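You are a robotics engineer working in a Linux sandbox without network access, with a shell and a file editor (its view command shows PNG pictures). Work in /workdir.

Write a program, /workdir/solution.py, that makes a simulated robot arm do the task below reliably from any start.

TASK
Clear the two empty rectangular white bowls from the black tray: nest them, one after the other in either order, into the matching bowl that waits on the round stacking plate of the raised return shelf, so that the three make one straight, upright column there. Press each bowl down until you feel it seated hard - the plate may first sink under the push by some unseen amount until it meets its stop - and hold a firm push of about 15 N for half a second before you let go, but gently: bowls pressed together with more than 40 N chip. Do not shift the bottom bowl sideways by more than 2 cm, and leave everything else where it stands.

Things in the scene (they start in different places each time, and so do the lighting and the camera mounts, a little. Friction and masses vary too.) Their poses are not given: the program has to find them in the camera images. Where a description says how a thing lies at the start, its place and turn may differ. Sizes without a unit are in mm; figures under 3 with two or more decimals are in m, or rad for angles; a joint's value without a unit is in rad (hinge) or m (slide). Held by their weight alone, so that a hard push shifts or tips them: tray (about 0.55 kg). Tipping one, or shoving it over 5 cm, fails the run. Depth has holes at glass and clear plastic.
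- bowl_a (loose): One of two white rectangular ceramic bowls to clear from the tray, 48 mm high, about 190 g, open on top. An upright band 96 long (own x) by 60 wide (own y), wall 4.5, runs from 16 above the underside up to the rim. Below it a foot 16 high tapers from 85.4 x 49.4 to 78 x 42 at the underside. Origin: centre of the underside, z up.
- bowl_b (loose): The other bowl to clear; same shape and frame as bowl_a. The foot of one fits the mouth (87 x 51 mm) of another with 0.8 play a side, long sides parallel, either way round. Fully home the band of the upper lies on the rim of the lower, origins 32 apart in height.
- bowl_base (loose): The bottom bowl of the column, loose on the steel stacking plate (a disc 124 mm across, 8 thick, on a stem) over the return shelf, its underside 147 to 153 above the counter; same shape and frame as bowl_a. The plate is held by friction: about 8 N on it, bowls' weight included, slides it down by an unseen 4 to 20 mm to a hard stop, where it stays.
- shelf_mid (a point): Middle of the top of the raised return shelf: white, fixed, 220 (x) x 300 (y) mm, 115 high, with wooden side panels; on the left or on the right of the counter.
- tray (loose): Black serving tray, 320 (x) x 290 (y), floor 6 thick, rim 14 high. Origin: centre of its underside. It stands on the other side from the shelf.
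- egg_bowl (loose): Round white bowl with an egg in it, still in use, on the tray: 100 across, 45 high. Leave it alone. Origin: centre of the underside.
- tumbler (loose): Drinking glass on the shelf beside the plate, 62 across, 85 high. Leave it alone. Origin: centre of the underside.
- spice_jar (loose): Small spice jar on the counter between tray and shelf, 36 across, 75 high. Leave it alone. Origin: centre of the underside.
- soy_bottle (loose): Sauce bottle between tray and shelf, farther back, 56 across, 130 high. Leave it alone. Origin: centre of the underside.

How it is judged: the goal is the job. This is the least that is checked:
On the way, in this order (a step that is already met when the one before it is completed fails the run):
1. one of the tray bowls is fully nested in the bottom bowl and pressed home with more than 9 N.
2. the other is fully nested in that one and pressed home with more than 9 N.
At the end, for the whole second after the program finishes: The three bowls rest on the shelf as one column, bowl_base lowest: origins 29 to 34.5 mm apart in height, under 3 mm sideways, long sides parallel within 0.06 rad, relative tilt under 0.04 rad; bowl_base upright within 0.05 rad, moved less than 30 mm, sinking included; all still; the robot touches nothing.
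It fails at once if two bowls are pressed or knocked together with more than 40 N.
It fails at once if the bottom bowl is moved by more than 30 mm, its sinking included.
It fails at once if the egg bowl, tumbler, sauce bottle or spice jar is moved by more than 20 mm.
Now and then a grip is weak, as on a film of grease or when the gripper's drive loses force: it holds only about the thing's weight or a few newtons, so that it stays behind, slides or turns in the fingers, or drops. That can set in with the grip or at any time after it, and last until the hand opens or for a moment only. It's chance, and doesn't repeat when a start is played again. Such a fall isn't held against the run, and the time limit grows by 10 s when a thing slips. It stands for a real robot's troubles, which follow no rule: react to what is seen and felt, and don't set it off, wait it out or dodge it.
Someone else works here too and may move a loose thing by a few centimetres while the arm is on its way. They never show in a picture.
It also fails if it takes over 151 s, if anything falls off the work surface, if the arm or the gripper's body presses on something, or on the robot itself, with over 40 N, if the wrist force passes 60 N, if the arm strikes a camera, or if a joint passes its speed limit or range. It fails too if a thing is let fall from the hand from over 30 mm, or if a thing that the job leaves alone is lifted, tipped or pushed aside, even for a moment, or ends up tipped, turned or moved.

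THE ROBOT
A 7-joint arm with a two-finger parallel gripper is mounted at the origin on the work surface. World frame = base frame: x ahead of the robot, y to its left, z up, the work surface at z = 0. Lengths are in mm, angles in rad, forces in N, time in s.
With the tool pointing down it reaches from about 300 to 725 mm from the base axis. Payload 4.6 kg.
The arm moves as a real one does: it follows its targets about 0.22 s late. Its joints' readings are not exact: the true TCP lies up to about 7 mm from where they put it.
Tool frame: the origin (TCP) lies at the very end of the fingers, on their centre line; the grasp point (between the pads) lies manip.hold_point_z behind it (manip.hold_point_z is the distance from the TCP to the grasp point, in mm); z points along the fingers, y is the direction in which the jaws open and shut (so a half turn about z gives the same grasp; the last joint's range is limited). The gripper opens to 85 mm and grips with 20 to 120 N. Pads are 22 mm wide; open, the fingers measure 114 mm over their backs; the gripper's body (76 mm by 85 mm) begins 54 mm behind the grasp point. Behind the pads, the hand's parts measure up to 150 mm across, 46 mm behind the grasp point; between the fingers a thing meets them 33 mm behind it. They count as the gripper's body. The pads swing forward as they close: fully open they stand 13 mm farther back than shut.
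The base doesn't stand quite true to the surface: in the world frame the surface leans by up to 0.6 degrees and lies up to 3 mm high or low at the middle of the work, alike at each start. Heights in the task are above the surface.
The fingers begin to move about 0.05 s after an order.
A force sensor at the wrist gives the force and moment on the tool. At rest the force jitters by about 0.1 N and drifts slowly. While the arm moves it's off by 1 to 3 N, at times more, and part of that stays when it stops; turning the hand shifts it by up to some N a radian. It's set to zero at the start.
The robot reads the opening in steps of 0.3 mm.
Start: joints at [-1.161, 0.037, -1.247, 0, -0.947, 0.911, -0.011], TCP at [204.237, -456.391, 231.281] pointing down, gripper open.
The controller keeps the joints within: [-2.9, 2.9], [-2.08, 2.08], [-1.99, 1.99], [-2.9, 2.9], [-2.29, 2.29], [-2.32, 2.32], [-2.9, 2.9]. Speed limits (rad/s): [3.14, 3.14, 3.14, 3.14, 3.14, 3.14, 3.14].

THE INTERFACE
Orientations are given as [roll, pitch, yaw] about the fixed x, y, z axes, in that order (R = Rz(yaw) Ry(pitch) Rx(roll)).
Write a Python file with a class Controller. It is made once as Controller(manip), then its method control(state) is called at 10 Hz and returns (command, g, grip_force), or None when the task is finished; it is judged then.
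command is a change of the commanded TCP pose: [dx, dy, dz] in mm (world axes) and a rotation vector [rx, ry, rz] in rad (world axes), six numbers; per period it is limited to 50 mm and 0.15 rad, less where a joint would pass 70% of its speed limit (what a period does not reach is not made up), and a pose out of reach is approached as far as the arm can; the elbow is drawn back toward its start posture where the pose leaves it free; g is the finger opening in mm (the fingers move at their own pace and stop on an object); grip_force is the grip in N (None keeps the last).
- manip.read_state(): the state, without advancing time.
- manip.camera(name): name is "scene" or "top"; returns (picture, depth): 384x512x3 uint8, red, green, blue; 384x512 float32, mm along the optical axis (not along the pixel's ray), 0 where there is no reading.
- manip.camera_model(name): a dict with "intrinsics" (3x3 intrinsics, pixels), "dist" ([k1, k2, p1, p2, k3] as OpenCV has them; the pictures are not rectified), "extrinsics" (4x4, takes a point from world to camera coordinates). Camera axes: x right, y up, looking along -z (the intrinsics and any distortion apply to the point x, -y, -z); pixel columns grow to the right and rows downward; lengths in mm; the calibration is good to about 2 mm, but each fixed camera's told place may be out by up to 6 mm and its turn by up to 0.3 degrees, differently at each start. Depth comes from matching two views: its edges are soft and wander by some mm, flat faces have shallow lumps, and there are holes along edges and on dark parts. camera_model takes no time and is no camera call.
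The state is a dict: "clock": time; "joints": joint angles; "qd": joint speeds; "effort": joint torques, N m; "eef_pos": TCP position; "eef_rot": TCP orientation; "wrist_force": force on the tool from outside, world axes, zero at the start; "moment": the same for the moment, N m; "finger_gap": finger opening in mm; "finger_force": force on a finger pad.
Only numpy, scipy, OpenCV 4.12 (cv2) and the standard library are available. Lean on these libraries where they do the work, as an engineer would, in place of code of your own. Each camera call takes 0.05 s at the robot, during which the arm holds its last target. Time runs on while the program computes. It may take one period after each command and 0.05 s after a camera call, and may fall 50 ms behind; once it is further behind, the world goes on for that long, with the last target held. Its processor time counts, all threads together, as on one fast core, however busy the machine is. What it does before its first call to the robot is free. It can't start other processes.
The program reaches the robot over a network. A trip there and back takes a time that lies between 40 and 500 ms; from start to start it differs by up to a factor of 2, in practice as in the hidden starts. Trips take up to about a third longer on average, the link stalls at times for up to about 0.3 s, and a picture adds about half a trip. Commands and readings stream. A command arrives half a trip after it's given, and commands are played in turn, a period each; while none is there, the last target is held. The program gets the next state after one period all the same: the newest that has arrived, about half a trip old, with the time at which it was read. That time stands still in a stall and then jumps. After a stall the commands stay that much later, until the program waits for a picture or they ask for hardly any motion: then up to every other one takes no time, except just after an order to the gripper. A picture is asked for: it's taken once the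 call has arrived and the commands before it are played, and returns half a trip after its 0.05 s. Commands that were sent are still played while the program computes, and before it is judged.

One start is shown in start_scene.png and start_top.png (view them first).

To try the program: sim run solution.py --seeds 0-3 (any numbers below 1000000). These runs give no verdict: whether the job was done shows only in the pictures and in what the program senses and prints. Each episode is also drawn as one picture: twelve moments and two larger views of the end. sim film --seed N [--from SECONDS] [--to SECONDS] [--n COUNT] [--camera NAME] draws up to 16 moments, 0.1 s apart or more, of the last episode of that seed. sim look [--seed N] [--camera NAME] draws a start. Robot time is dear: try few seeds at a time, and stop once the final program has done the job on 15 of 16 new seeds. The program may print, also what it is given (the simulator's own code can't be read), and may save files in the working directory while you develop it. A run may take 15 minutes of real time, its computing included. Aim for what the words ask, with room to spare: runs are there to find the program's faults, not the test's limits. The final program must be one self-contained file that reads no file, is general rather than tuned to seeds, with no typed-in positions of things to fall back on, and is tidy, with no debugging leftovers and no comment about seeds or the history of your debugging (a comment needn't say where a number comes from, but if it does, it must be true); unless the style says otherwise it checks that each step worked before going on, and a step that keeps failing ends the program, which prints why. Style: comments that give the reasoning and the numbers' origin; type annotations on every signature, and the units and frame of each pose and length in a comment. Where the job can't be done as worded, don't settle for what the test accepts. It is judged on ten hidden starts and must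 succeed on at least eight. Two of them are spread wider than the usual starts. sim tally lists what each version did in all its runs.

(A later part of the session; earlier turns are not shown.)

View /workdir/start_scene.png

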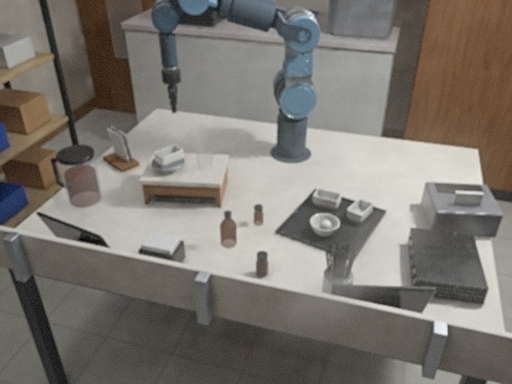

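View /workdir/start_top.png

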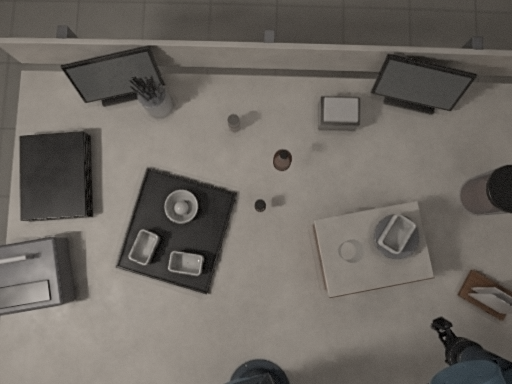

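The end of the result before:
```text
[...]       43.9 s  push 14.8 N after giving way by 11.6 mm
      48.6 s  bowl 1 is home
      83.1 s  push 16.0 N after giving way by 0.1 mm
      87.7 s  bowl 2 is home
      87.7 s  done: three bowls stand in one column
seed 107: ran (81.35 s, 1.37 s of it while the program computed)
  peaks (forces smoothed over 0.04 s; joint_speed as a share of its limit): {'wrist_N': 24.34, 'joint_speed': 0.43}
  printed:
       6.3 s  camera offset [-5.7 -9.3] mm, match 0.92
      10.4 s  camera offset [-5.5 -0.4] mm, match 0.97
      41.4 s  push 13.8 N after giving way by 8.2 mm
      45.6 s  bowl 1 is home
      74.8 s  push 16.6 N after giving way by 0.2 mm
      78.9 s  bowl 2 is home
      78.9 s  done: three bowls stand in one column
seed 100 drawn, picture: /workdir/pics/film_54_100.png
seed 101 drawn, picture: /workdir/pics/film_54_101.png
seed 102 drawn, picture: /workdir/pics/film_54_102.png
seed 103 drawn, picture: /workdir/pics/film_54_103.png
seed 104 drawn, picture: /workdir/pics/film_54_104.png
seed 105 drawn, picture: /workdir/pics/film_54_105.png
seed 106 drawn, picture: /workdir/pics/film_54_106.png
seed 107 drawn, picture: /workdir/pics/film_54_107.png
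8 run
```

```bash
cd /workdir && sim run solution.py --seeds 108-115 2>&1 | tee f2.txt; python3 - <<'E'
import cv2,glob,numpy as np
for n,seeds in (('e1',range(100,108)),('e2',range(108,116))):
    T=[]
    for s in seeds:
        im=cv2.imread(sorted(glob.glob(f'pics/film_*_{s}.png'))[-1])[675:,600:]
        c=im[130:370,90:510]; c=cv2.resize(c,None,fx=1.8,fy=1.8,interpolation=cv2.INTER_CUBIC); cv2.putText(c,str(s),(4,20),0,.7,(0,255,255),2); T.append(c)
    cv2.imwrite(n+'.png',np.vstack([np.hstack(T[i:i+2]) for i in range(0,8,2)]))
E
```

View /workdir/e1.png

View /workdir/e2.png

```text
seed 108: ran (89.9 s, 2.16 s of it while the program computed)
  peaks (forces smoothed over 0.04 s; joint_speed as a share of its limit): {'wrist_N': 19.12, 'joint_speed': 0.37}
  printed:
       7.1 s  camera offset [-6.9 -5.9] mm, match 0.94
      11.2 s  camera offset [-5.3  2.1] mm, match 0.97
      39.8 s  push 14.0 N after giving way by 7.4 mm
      44.4 s  bowl 1 is home
      61.3 s  the column seems to have been moved
      82.6 s  push 14.7 N after giving way by 0.2 mm
      87.2 s  bowl 2 is home
      87.2 s  done: three bowls stand in one column
seed 109: ran (83.27 s, 1.33 s of it while the program computed)
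  peaks (forces smoothed over 0.04 s; joint_speed as a share of its limit): {'wrist_N': 16.72, 'joint_speed': 0.34}
  printed:
       5.1 s  camera offset [-8.  -4.6] mm, match 0.97
       9.7 s  camera offset [ -8.5 -15.7] mm, match 0.97
      39.5 s  push 16.2 N after giving way by 9.7 mm
      43.6 s  bowl 1 is home
      76.6 s  push 15.8 N after giving way by 0.1 mm
      80.7 s  bowl 2 is home
      80.7 s  done: three bowls stand in one column
seed 110: ran (82.34 s, 2.01 s of it while the program computed)
  peaks (forces smoothed over 0.04 s; joint_speed as a share of its limit): {'wrist_N': 20.39, 'joint_speed': 0.35}
  printed:
       6.2 s  camera offset [-18.6   4.6] mm, match 0.97
       9.5 s  camera offset [-18.9  -1.6] mm, match 0.96
      40.6 s  push 15.2 N after giving way by 11.0 mm
      45.8 s  bowl 1 is home
      74.7 s  push 13.6 N after giving way by 0.5 mm
      79.7 s  bowl 2 is home
      79.7 s  done: three bowls stand in one column
seed 111: ran (86.25 s, 1.34 s of it while the program computed)
  peaks (forces smoothed over 0.04 s; joint_speed as a share of its limit): {'wrist_N': 20.72, 'joint_speed': 0.37}
  printed:
       7.2 s  camera offset [-5.4 -9.7] mm, match 0.98
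      11.7 s  camera offset [-6.6 -0.8] mm, match 0.97
      43.3 s  push 15.4 N after giving way by 14.4 mm
      47.8 s  bowl 1 is home
      79.1 s  push 16.3 N after giving way by 0.4 mm
      83.5 s  bowl 2 is home
      83.5 s  done: three bowls stand in one column
seed 112: ran (86.18 s, 1.54 s of it while the program computed)
  peaks (forces smoothed over 0.04 s; joint_speed as a share of its limit): {'wrist_N': 19.88, 'joint_speed': 0.5}
  printed:
       6.4 s  camera offset [-6.6  3.3] mm, match 0.95
      10.4 s  camera offset [-4.4 10.8] mm, match 0.96
      44.2 s  push 15.2 N after giving way by 9.5 mm
      48.6 s  bowl 1 is home
      79.3 s  push 15.3 N after giving way by 0.2 mm
      83.5 s  bowl 2 is home
      83.5 s  done: three bowls stand in one column
seed 113: ran (92.87 s, 1.61 s of it while the program computed)
  peaks (forces smoothed over 0.04 s; joint_speed as a share of its limit): {'wrist_N': 22.39, 'joint_speed': 0.29}
  printed:
       7.4 s  camera offset [ 1. -3.] mm, match 0.96
      12.6 s  camera offset [-0.5  9.3] mm, match 0.97
      45.9 s  push 15.2 N after giving way by 15.0 mm
      49.7 s  bowl 1 is home
      86.4 s  push 15.3 N after giving way by 0.2 mm
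      90.1 s  bowl 2 is home
      90.1 s  done: three bowls stand in one column
seed 114: ran (79.24 s, 1.64 s of it while the program computed)
  peaks (forces smoothed over 0.04 s; joint_speed as a share of its limit): {'wrist_N': 17.42, 'joint_speed': 0.53}
  printed:
       5.7 s  camera offset [-10.5  -4. ] mm, match 0.98
       9.8 s  camera offset [-10.9 -11.5] mm, match 0.90
      38.2 s  push 14.8 N after giving way by 11.5 mm
      43.3 s  bowl 1 is home
      71.6 s  push 15.9 N after giving way by 0.6 mm
      76.6 s  bowl 2 is home
      76.6 s  done: three bowls stand in one column
seed 115: ran (90.92 s, 1.52 s of it while the program computed)
  peaks (forces smoothed over 0.04 s; joint_speed as a share of its limit): {'wrist_N': 18.86, 'joint_speed': 0.47}
  printed:
       6.4 s  camera offset [-8.1  2.2] mm, match 0.98
       9.8 s  camera offset [-8.7 -0.5] mm, match 0.96
      42.5 s  push 14.2 N after giving way by 11.1 mm
      48.5 s  bowl 1 is home
      82.3 s  push 14.1 N after giving way by 0.4 mm
      88.2 s  bowl 2 is home
      88.2 s  done: three bowls stand in one column
seed 108 drawn, picture: /workdir/pics/film_62_108.png
seed 109 drawn, picture: /workdir/pics/film_62_109.png
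seed 110 drawn, picture: /workdir/pics/film_62_110.png
seed 111 drawn, picture: /workdir/pics/film_62_111.png
seed 112 drawn, picture: /workdir/pics/film_62_112.png
seed 113 drawn, picture: /workdir/pics/film_62_113.png
seed 114 drawn, picture: /workdir/pics/film_62_114.png
seed 115 drawn, picture: /workdir/pics/film_62_115.png
8 run
```

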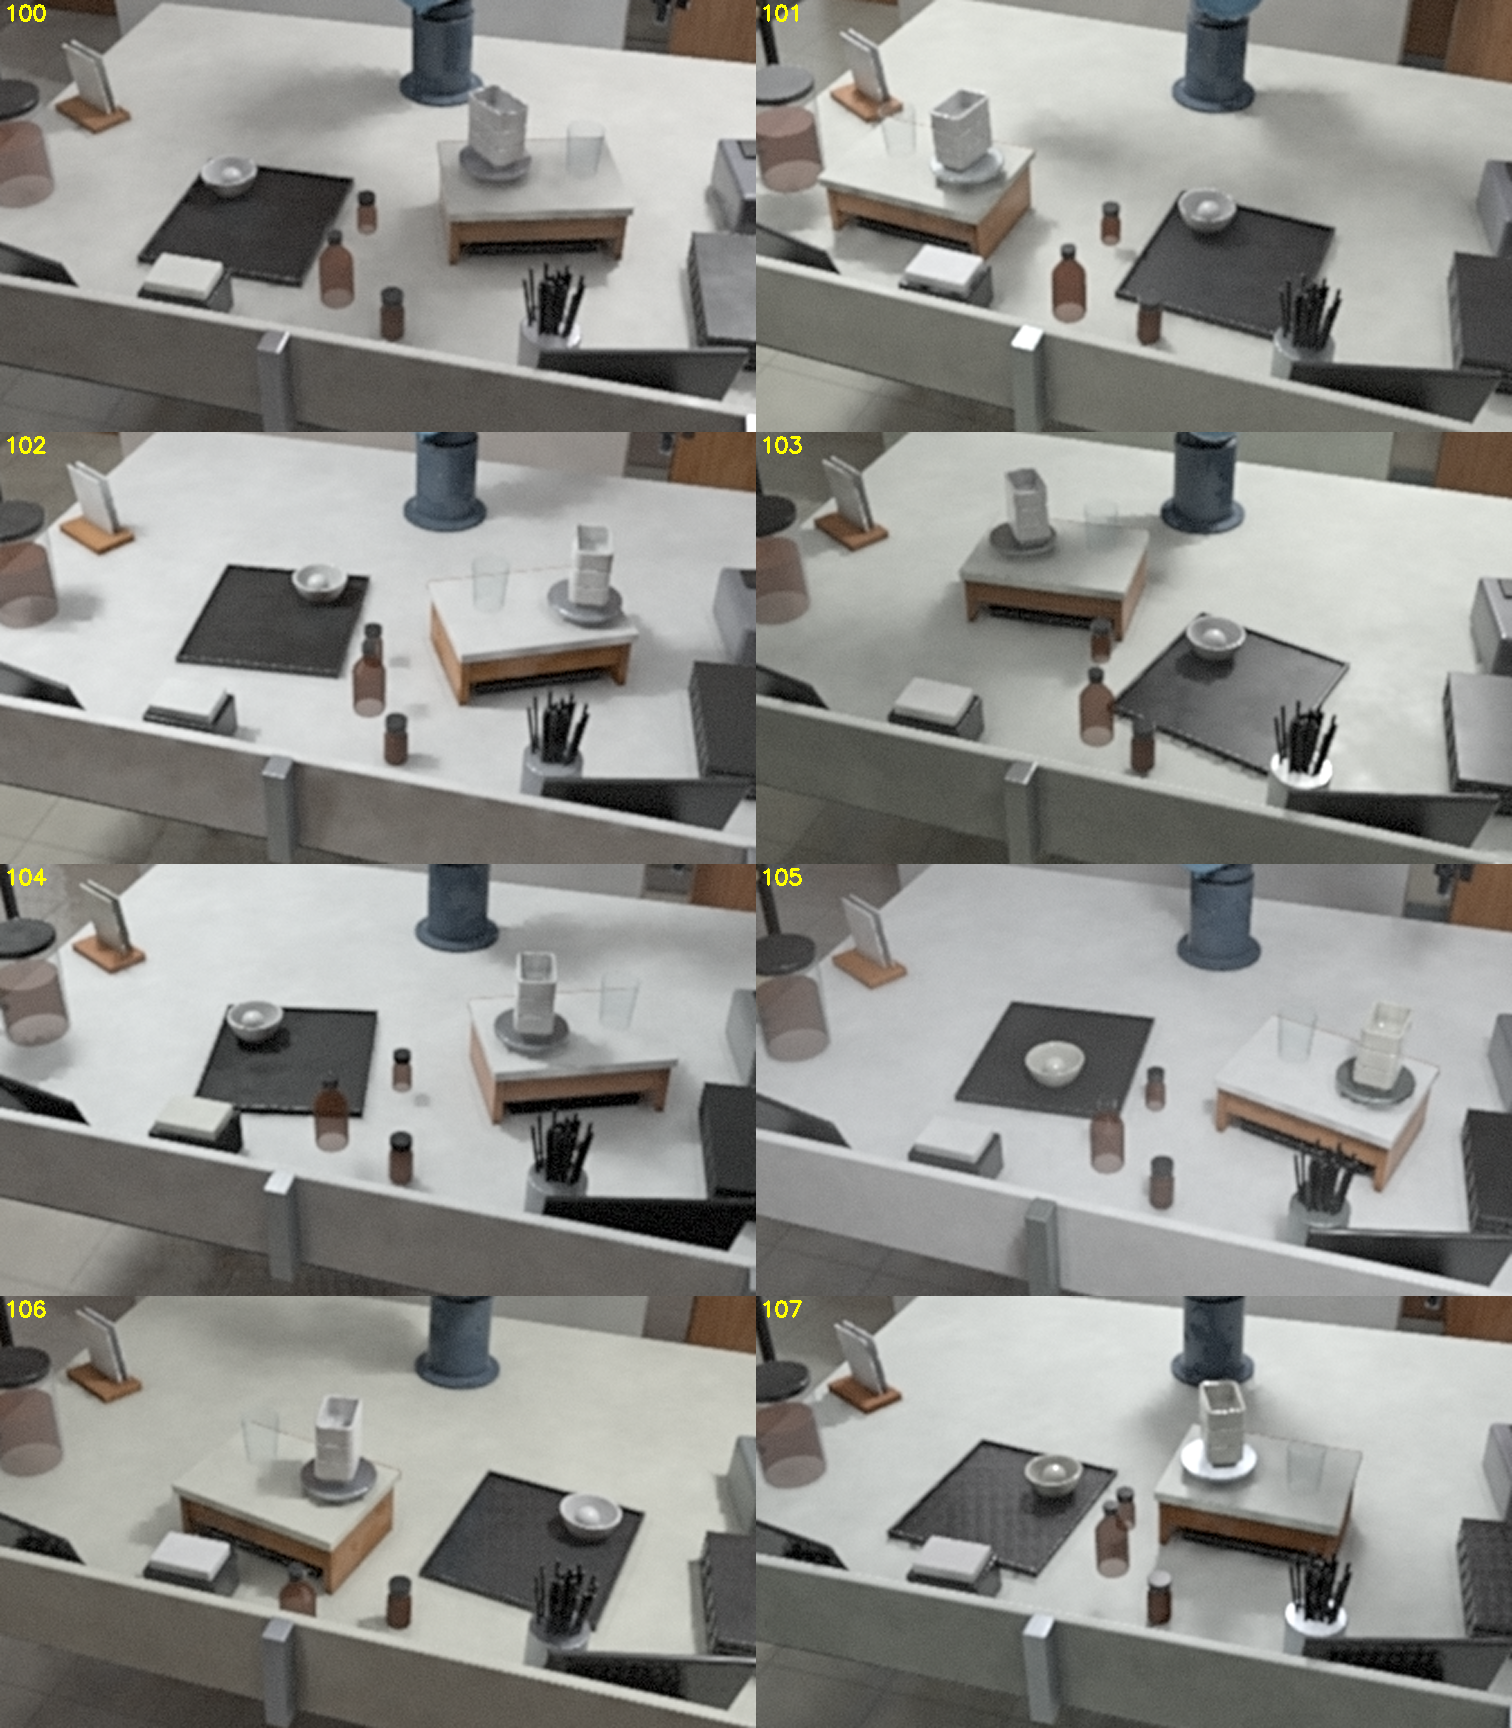

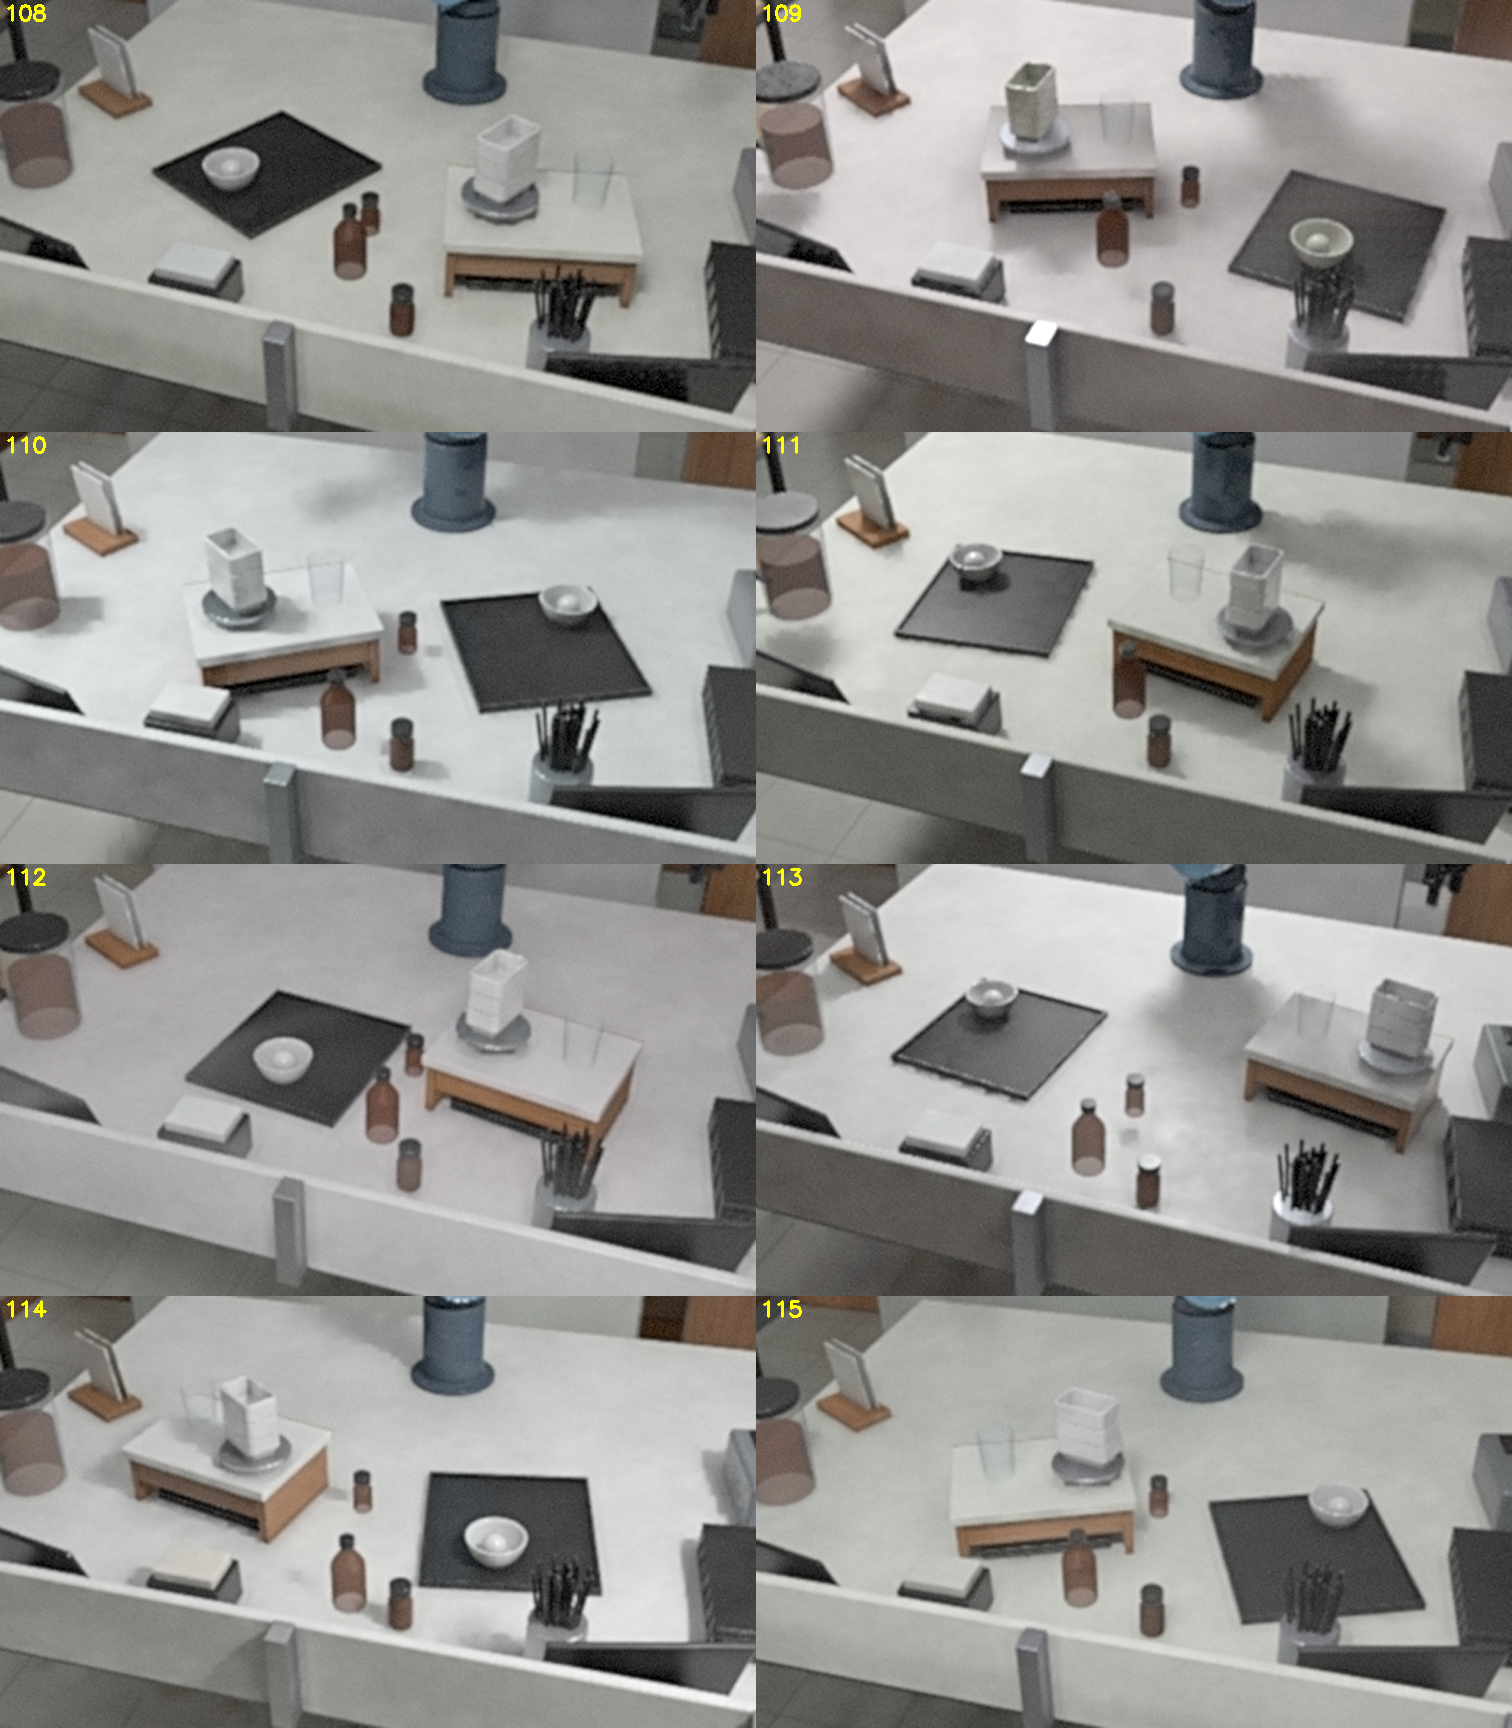

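```bash
cd /workdir && md5sum solution.py; sim tally | tail -30; grep -n -i -E "seed|debug|pickle|open\(|TODO" solution.py; python3 - <<'E'
import cv2,numpy as np
im=cv2.imread('pics/film_62_108.png'); T=[]
for k in range(12):
    r,c=divmod(k,4); t=im[r*225:(r+1)*225,c*300:(c+1)*300]
    p=cv2.resize(t[95:150,165:235],None,fx=5,fy=5,interpolation=cv2.INTER_CUBIC); p[:14,:90]=t[:14,:90]; T.append(p)
cv2.imwrite('a.png',np.vstack([np.hstack(T[i:i+4]) for i in (0,4,8)]))
E
```

View /workdir/a.png

```text
0ec4123af3e66d4db5fa42453ae4cfa3  solution.py
versions 1-11: 35 runs
version 12, i5.py: 1 runs, on seeds 25; peak wrist force 21 N, highest fall 14 mm, largest shift of a thing to be left alone 18 mm
version 13, i1.py: 1 runs, on seeds 26; peak wrist force 19 N, highest fall 0 mm, largest shift of a thing to be left alone 15 mm
version 14, i4.py: 1 runs, on seeds 27; peak wrist force 28 N, highest fall 2 mm, largest shift of a thing to be left alone 12 mm
version 15, t2.py: 1 runs, on seeds 29; peak wrist force 19 N, highest fall 3 mm, largest shift of a thing to be left alone 12 mm
version 16, t1.py: 1 runs, on seeds 28; peak wrist force 20 N, highest fall 1 mm, largest shift of a thing to be left alone 10 mm
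version 17, t2.py: 1 runs, on seeds 29; peak wrist force 19 N, highest fall 3 mm, largest shift of a thing to be left alone 12 mm
version 18, t1.py: 1 runs, on seeds 28; peak wrist force 20 N, highest fall 0 mm, largest shift of a thing to be left alone 10 mm
version 19, t1.py: 1 runs, on seeds 28; peak wrist force 21 N, highest fall 0 mm, largest shift of a thing to be left alone 10 mm
version 20, t2.py: 1 runs, on seeds 30; peak wrist force 17 N, highest fall 0 mm, largest shift of a thing to be left alone 14 mm
version 21, t1.py: 1 runs, on seeds 26; peak wrist force 20 N, highest fall 0 mm, largest shift of a thing to be left alone 14 mm
version 22, t2.py: 1 runs, on seeds 30; peak wrist force 26 N, highest fall 1 mm, largest shift of a thing to be left alone 16 mm
version 23, solution.py as it stands: 16 runs, on seeds 100-115; peak wrist force 24 N, highest fall 0 mm, largest shift of a thing to be left alone 15 mm
```

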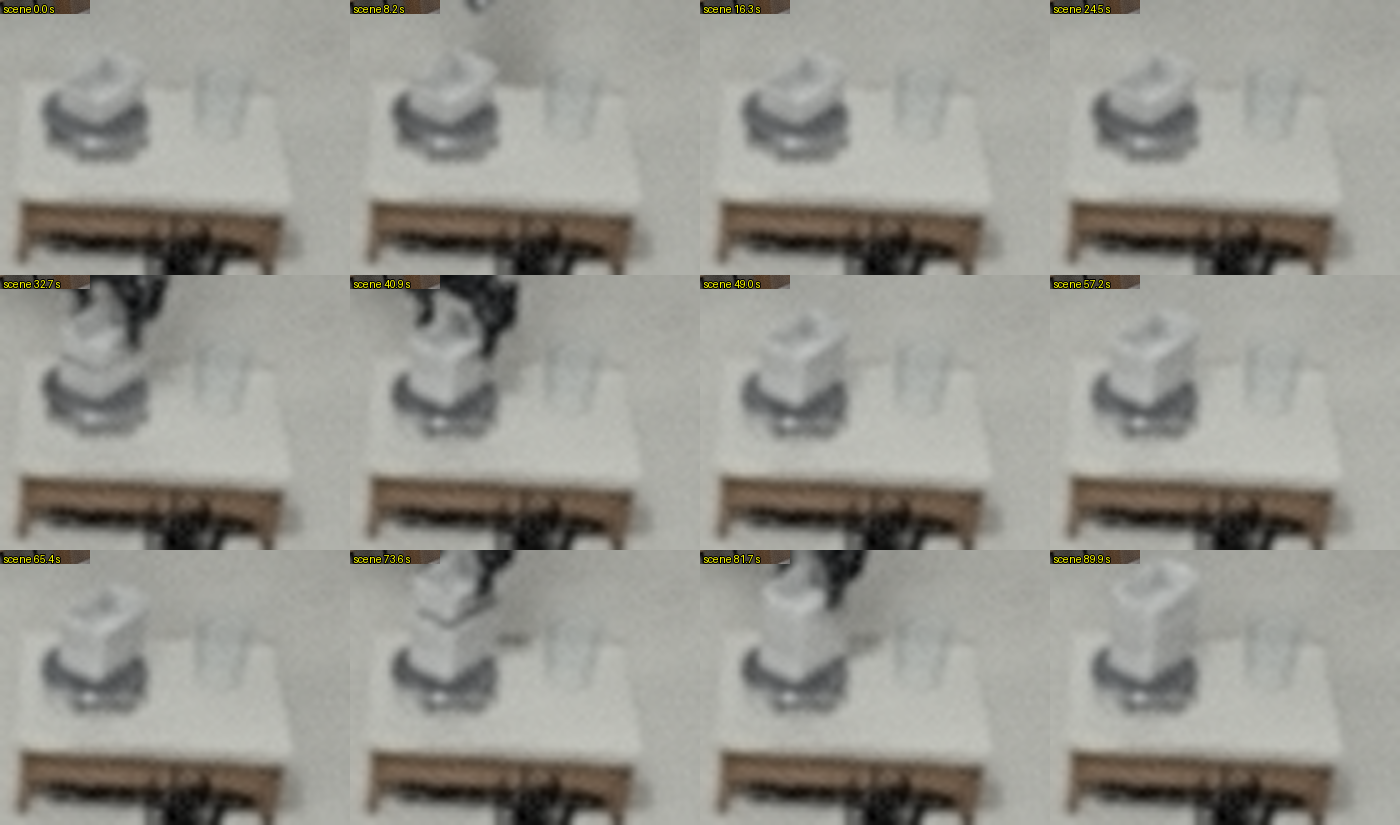

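```bash
cd /workdir && python3 - <<'E'
import cv2,glob,numpy as np
T=[]
for s in range(100,116):
    im=cv2.imread(sorted(glob.glob(f'pics/film_*_{s}.png'))[-1])
    a=cv2.cvtColor(im[:225,:300],cv2.COLOR_BGR2GRAY); b=cv2.cvtColor(im[450:675,900:1200],cv2.COLOR_BGR2GRAY)
    c=np.dstack([a,a,b])[85:180,65:245]; c=cv2.resize(c,None,fx=2.2,fy=2.2,interpolation=cv2.INTER_CUBIC); cv2.putText(c,str(s),(4,16),0,.5,(0,255,255),1); T.append(c)
cv2.imwrite('a.png',np.vstack([np.hstack(T[i:i+4]) for i in range(0,16,4)]))
E
```

View /workdir/a.png

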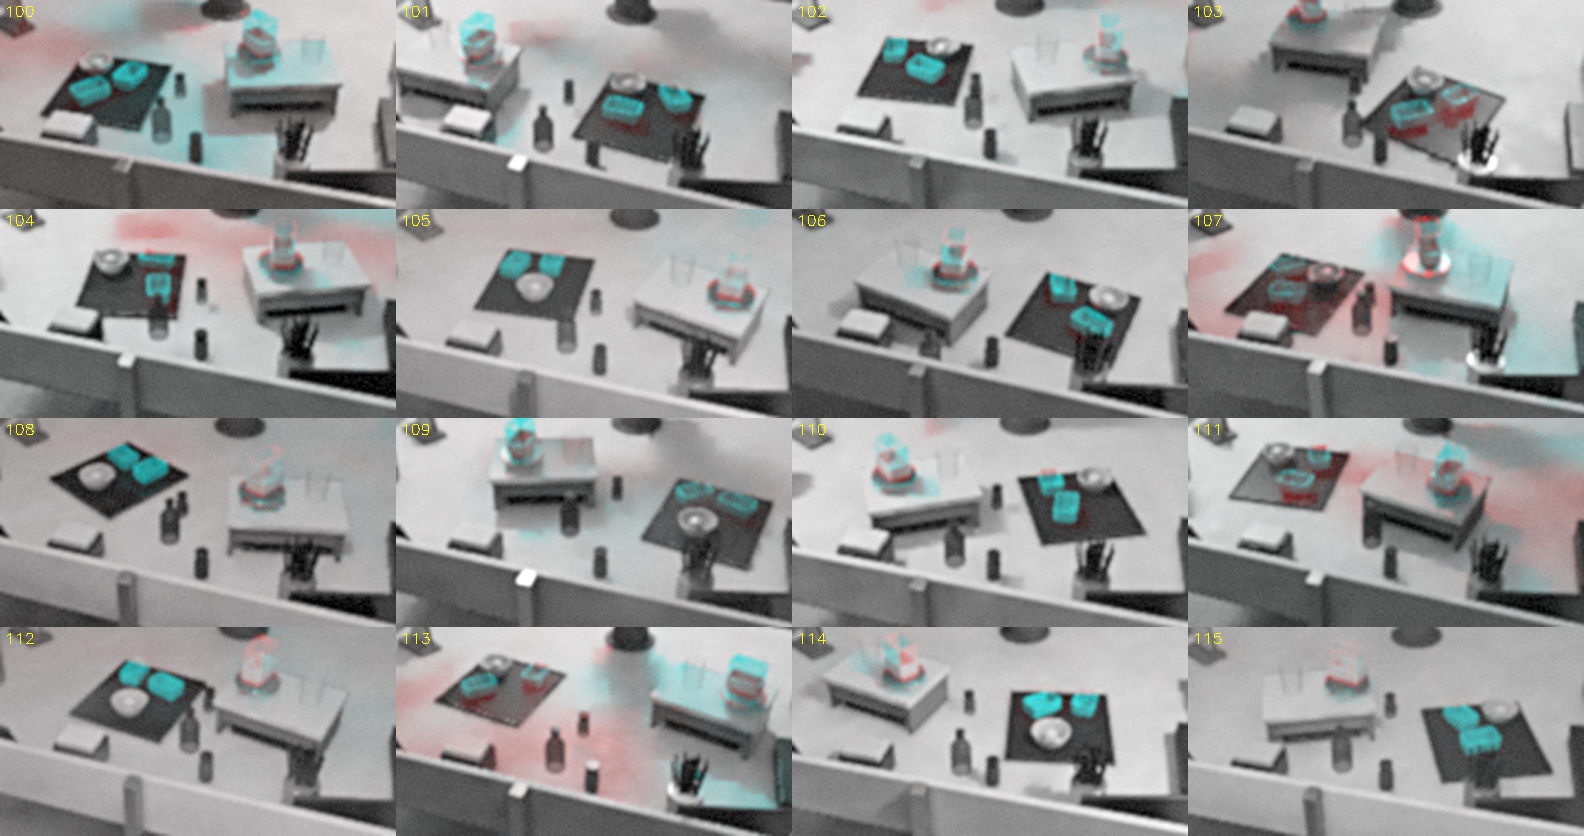

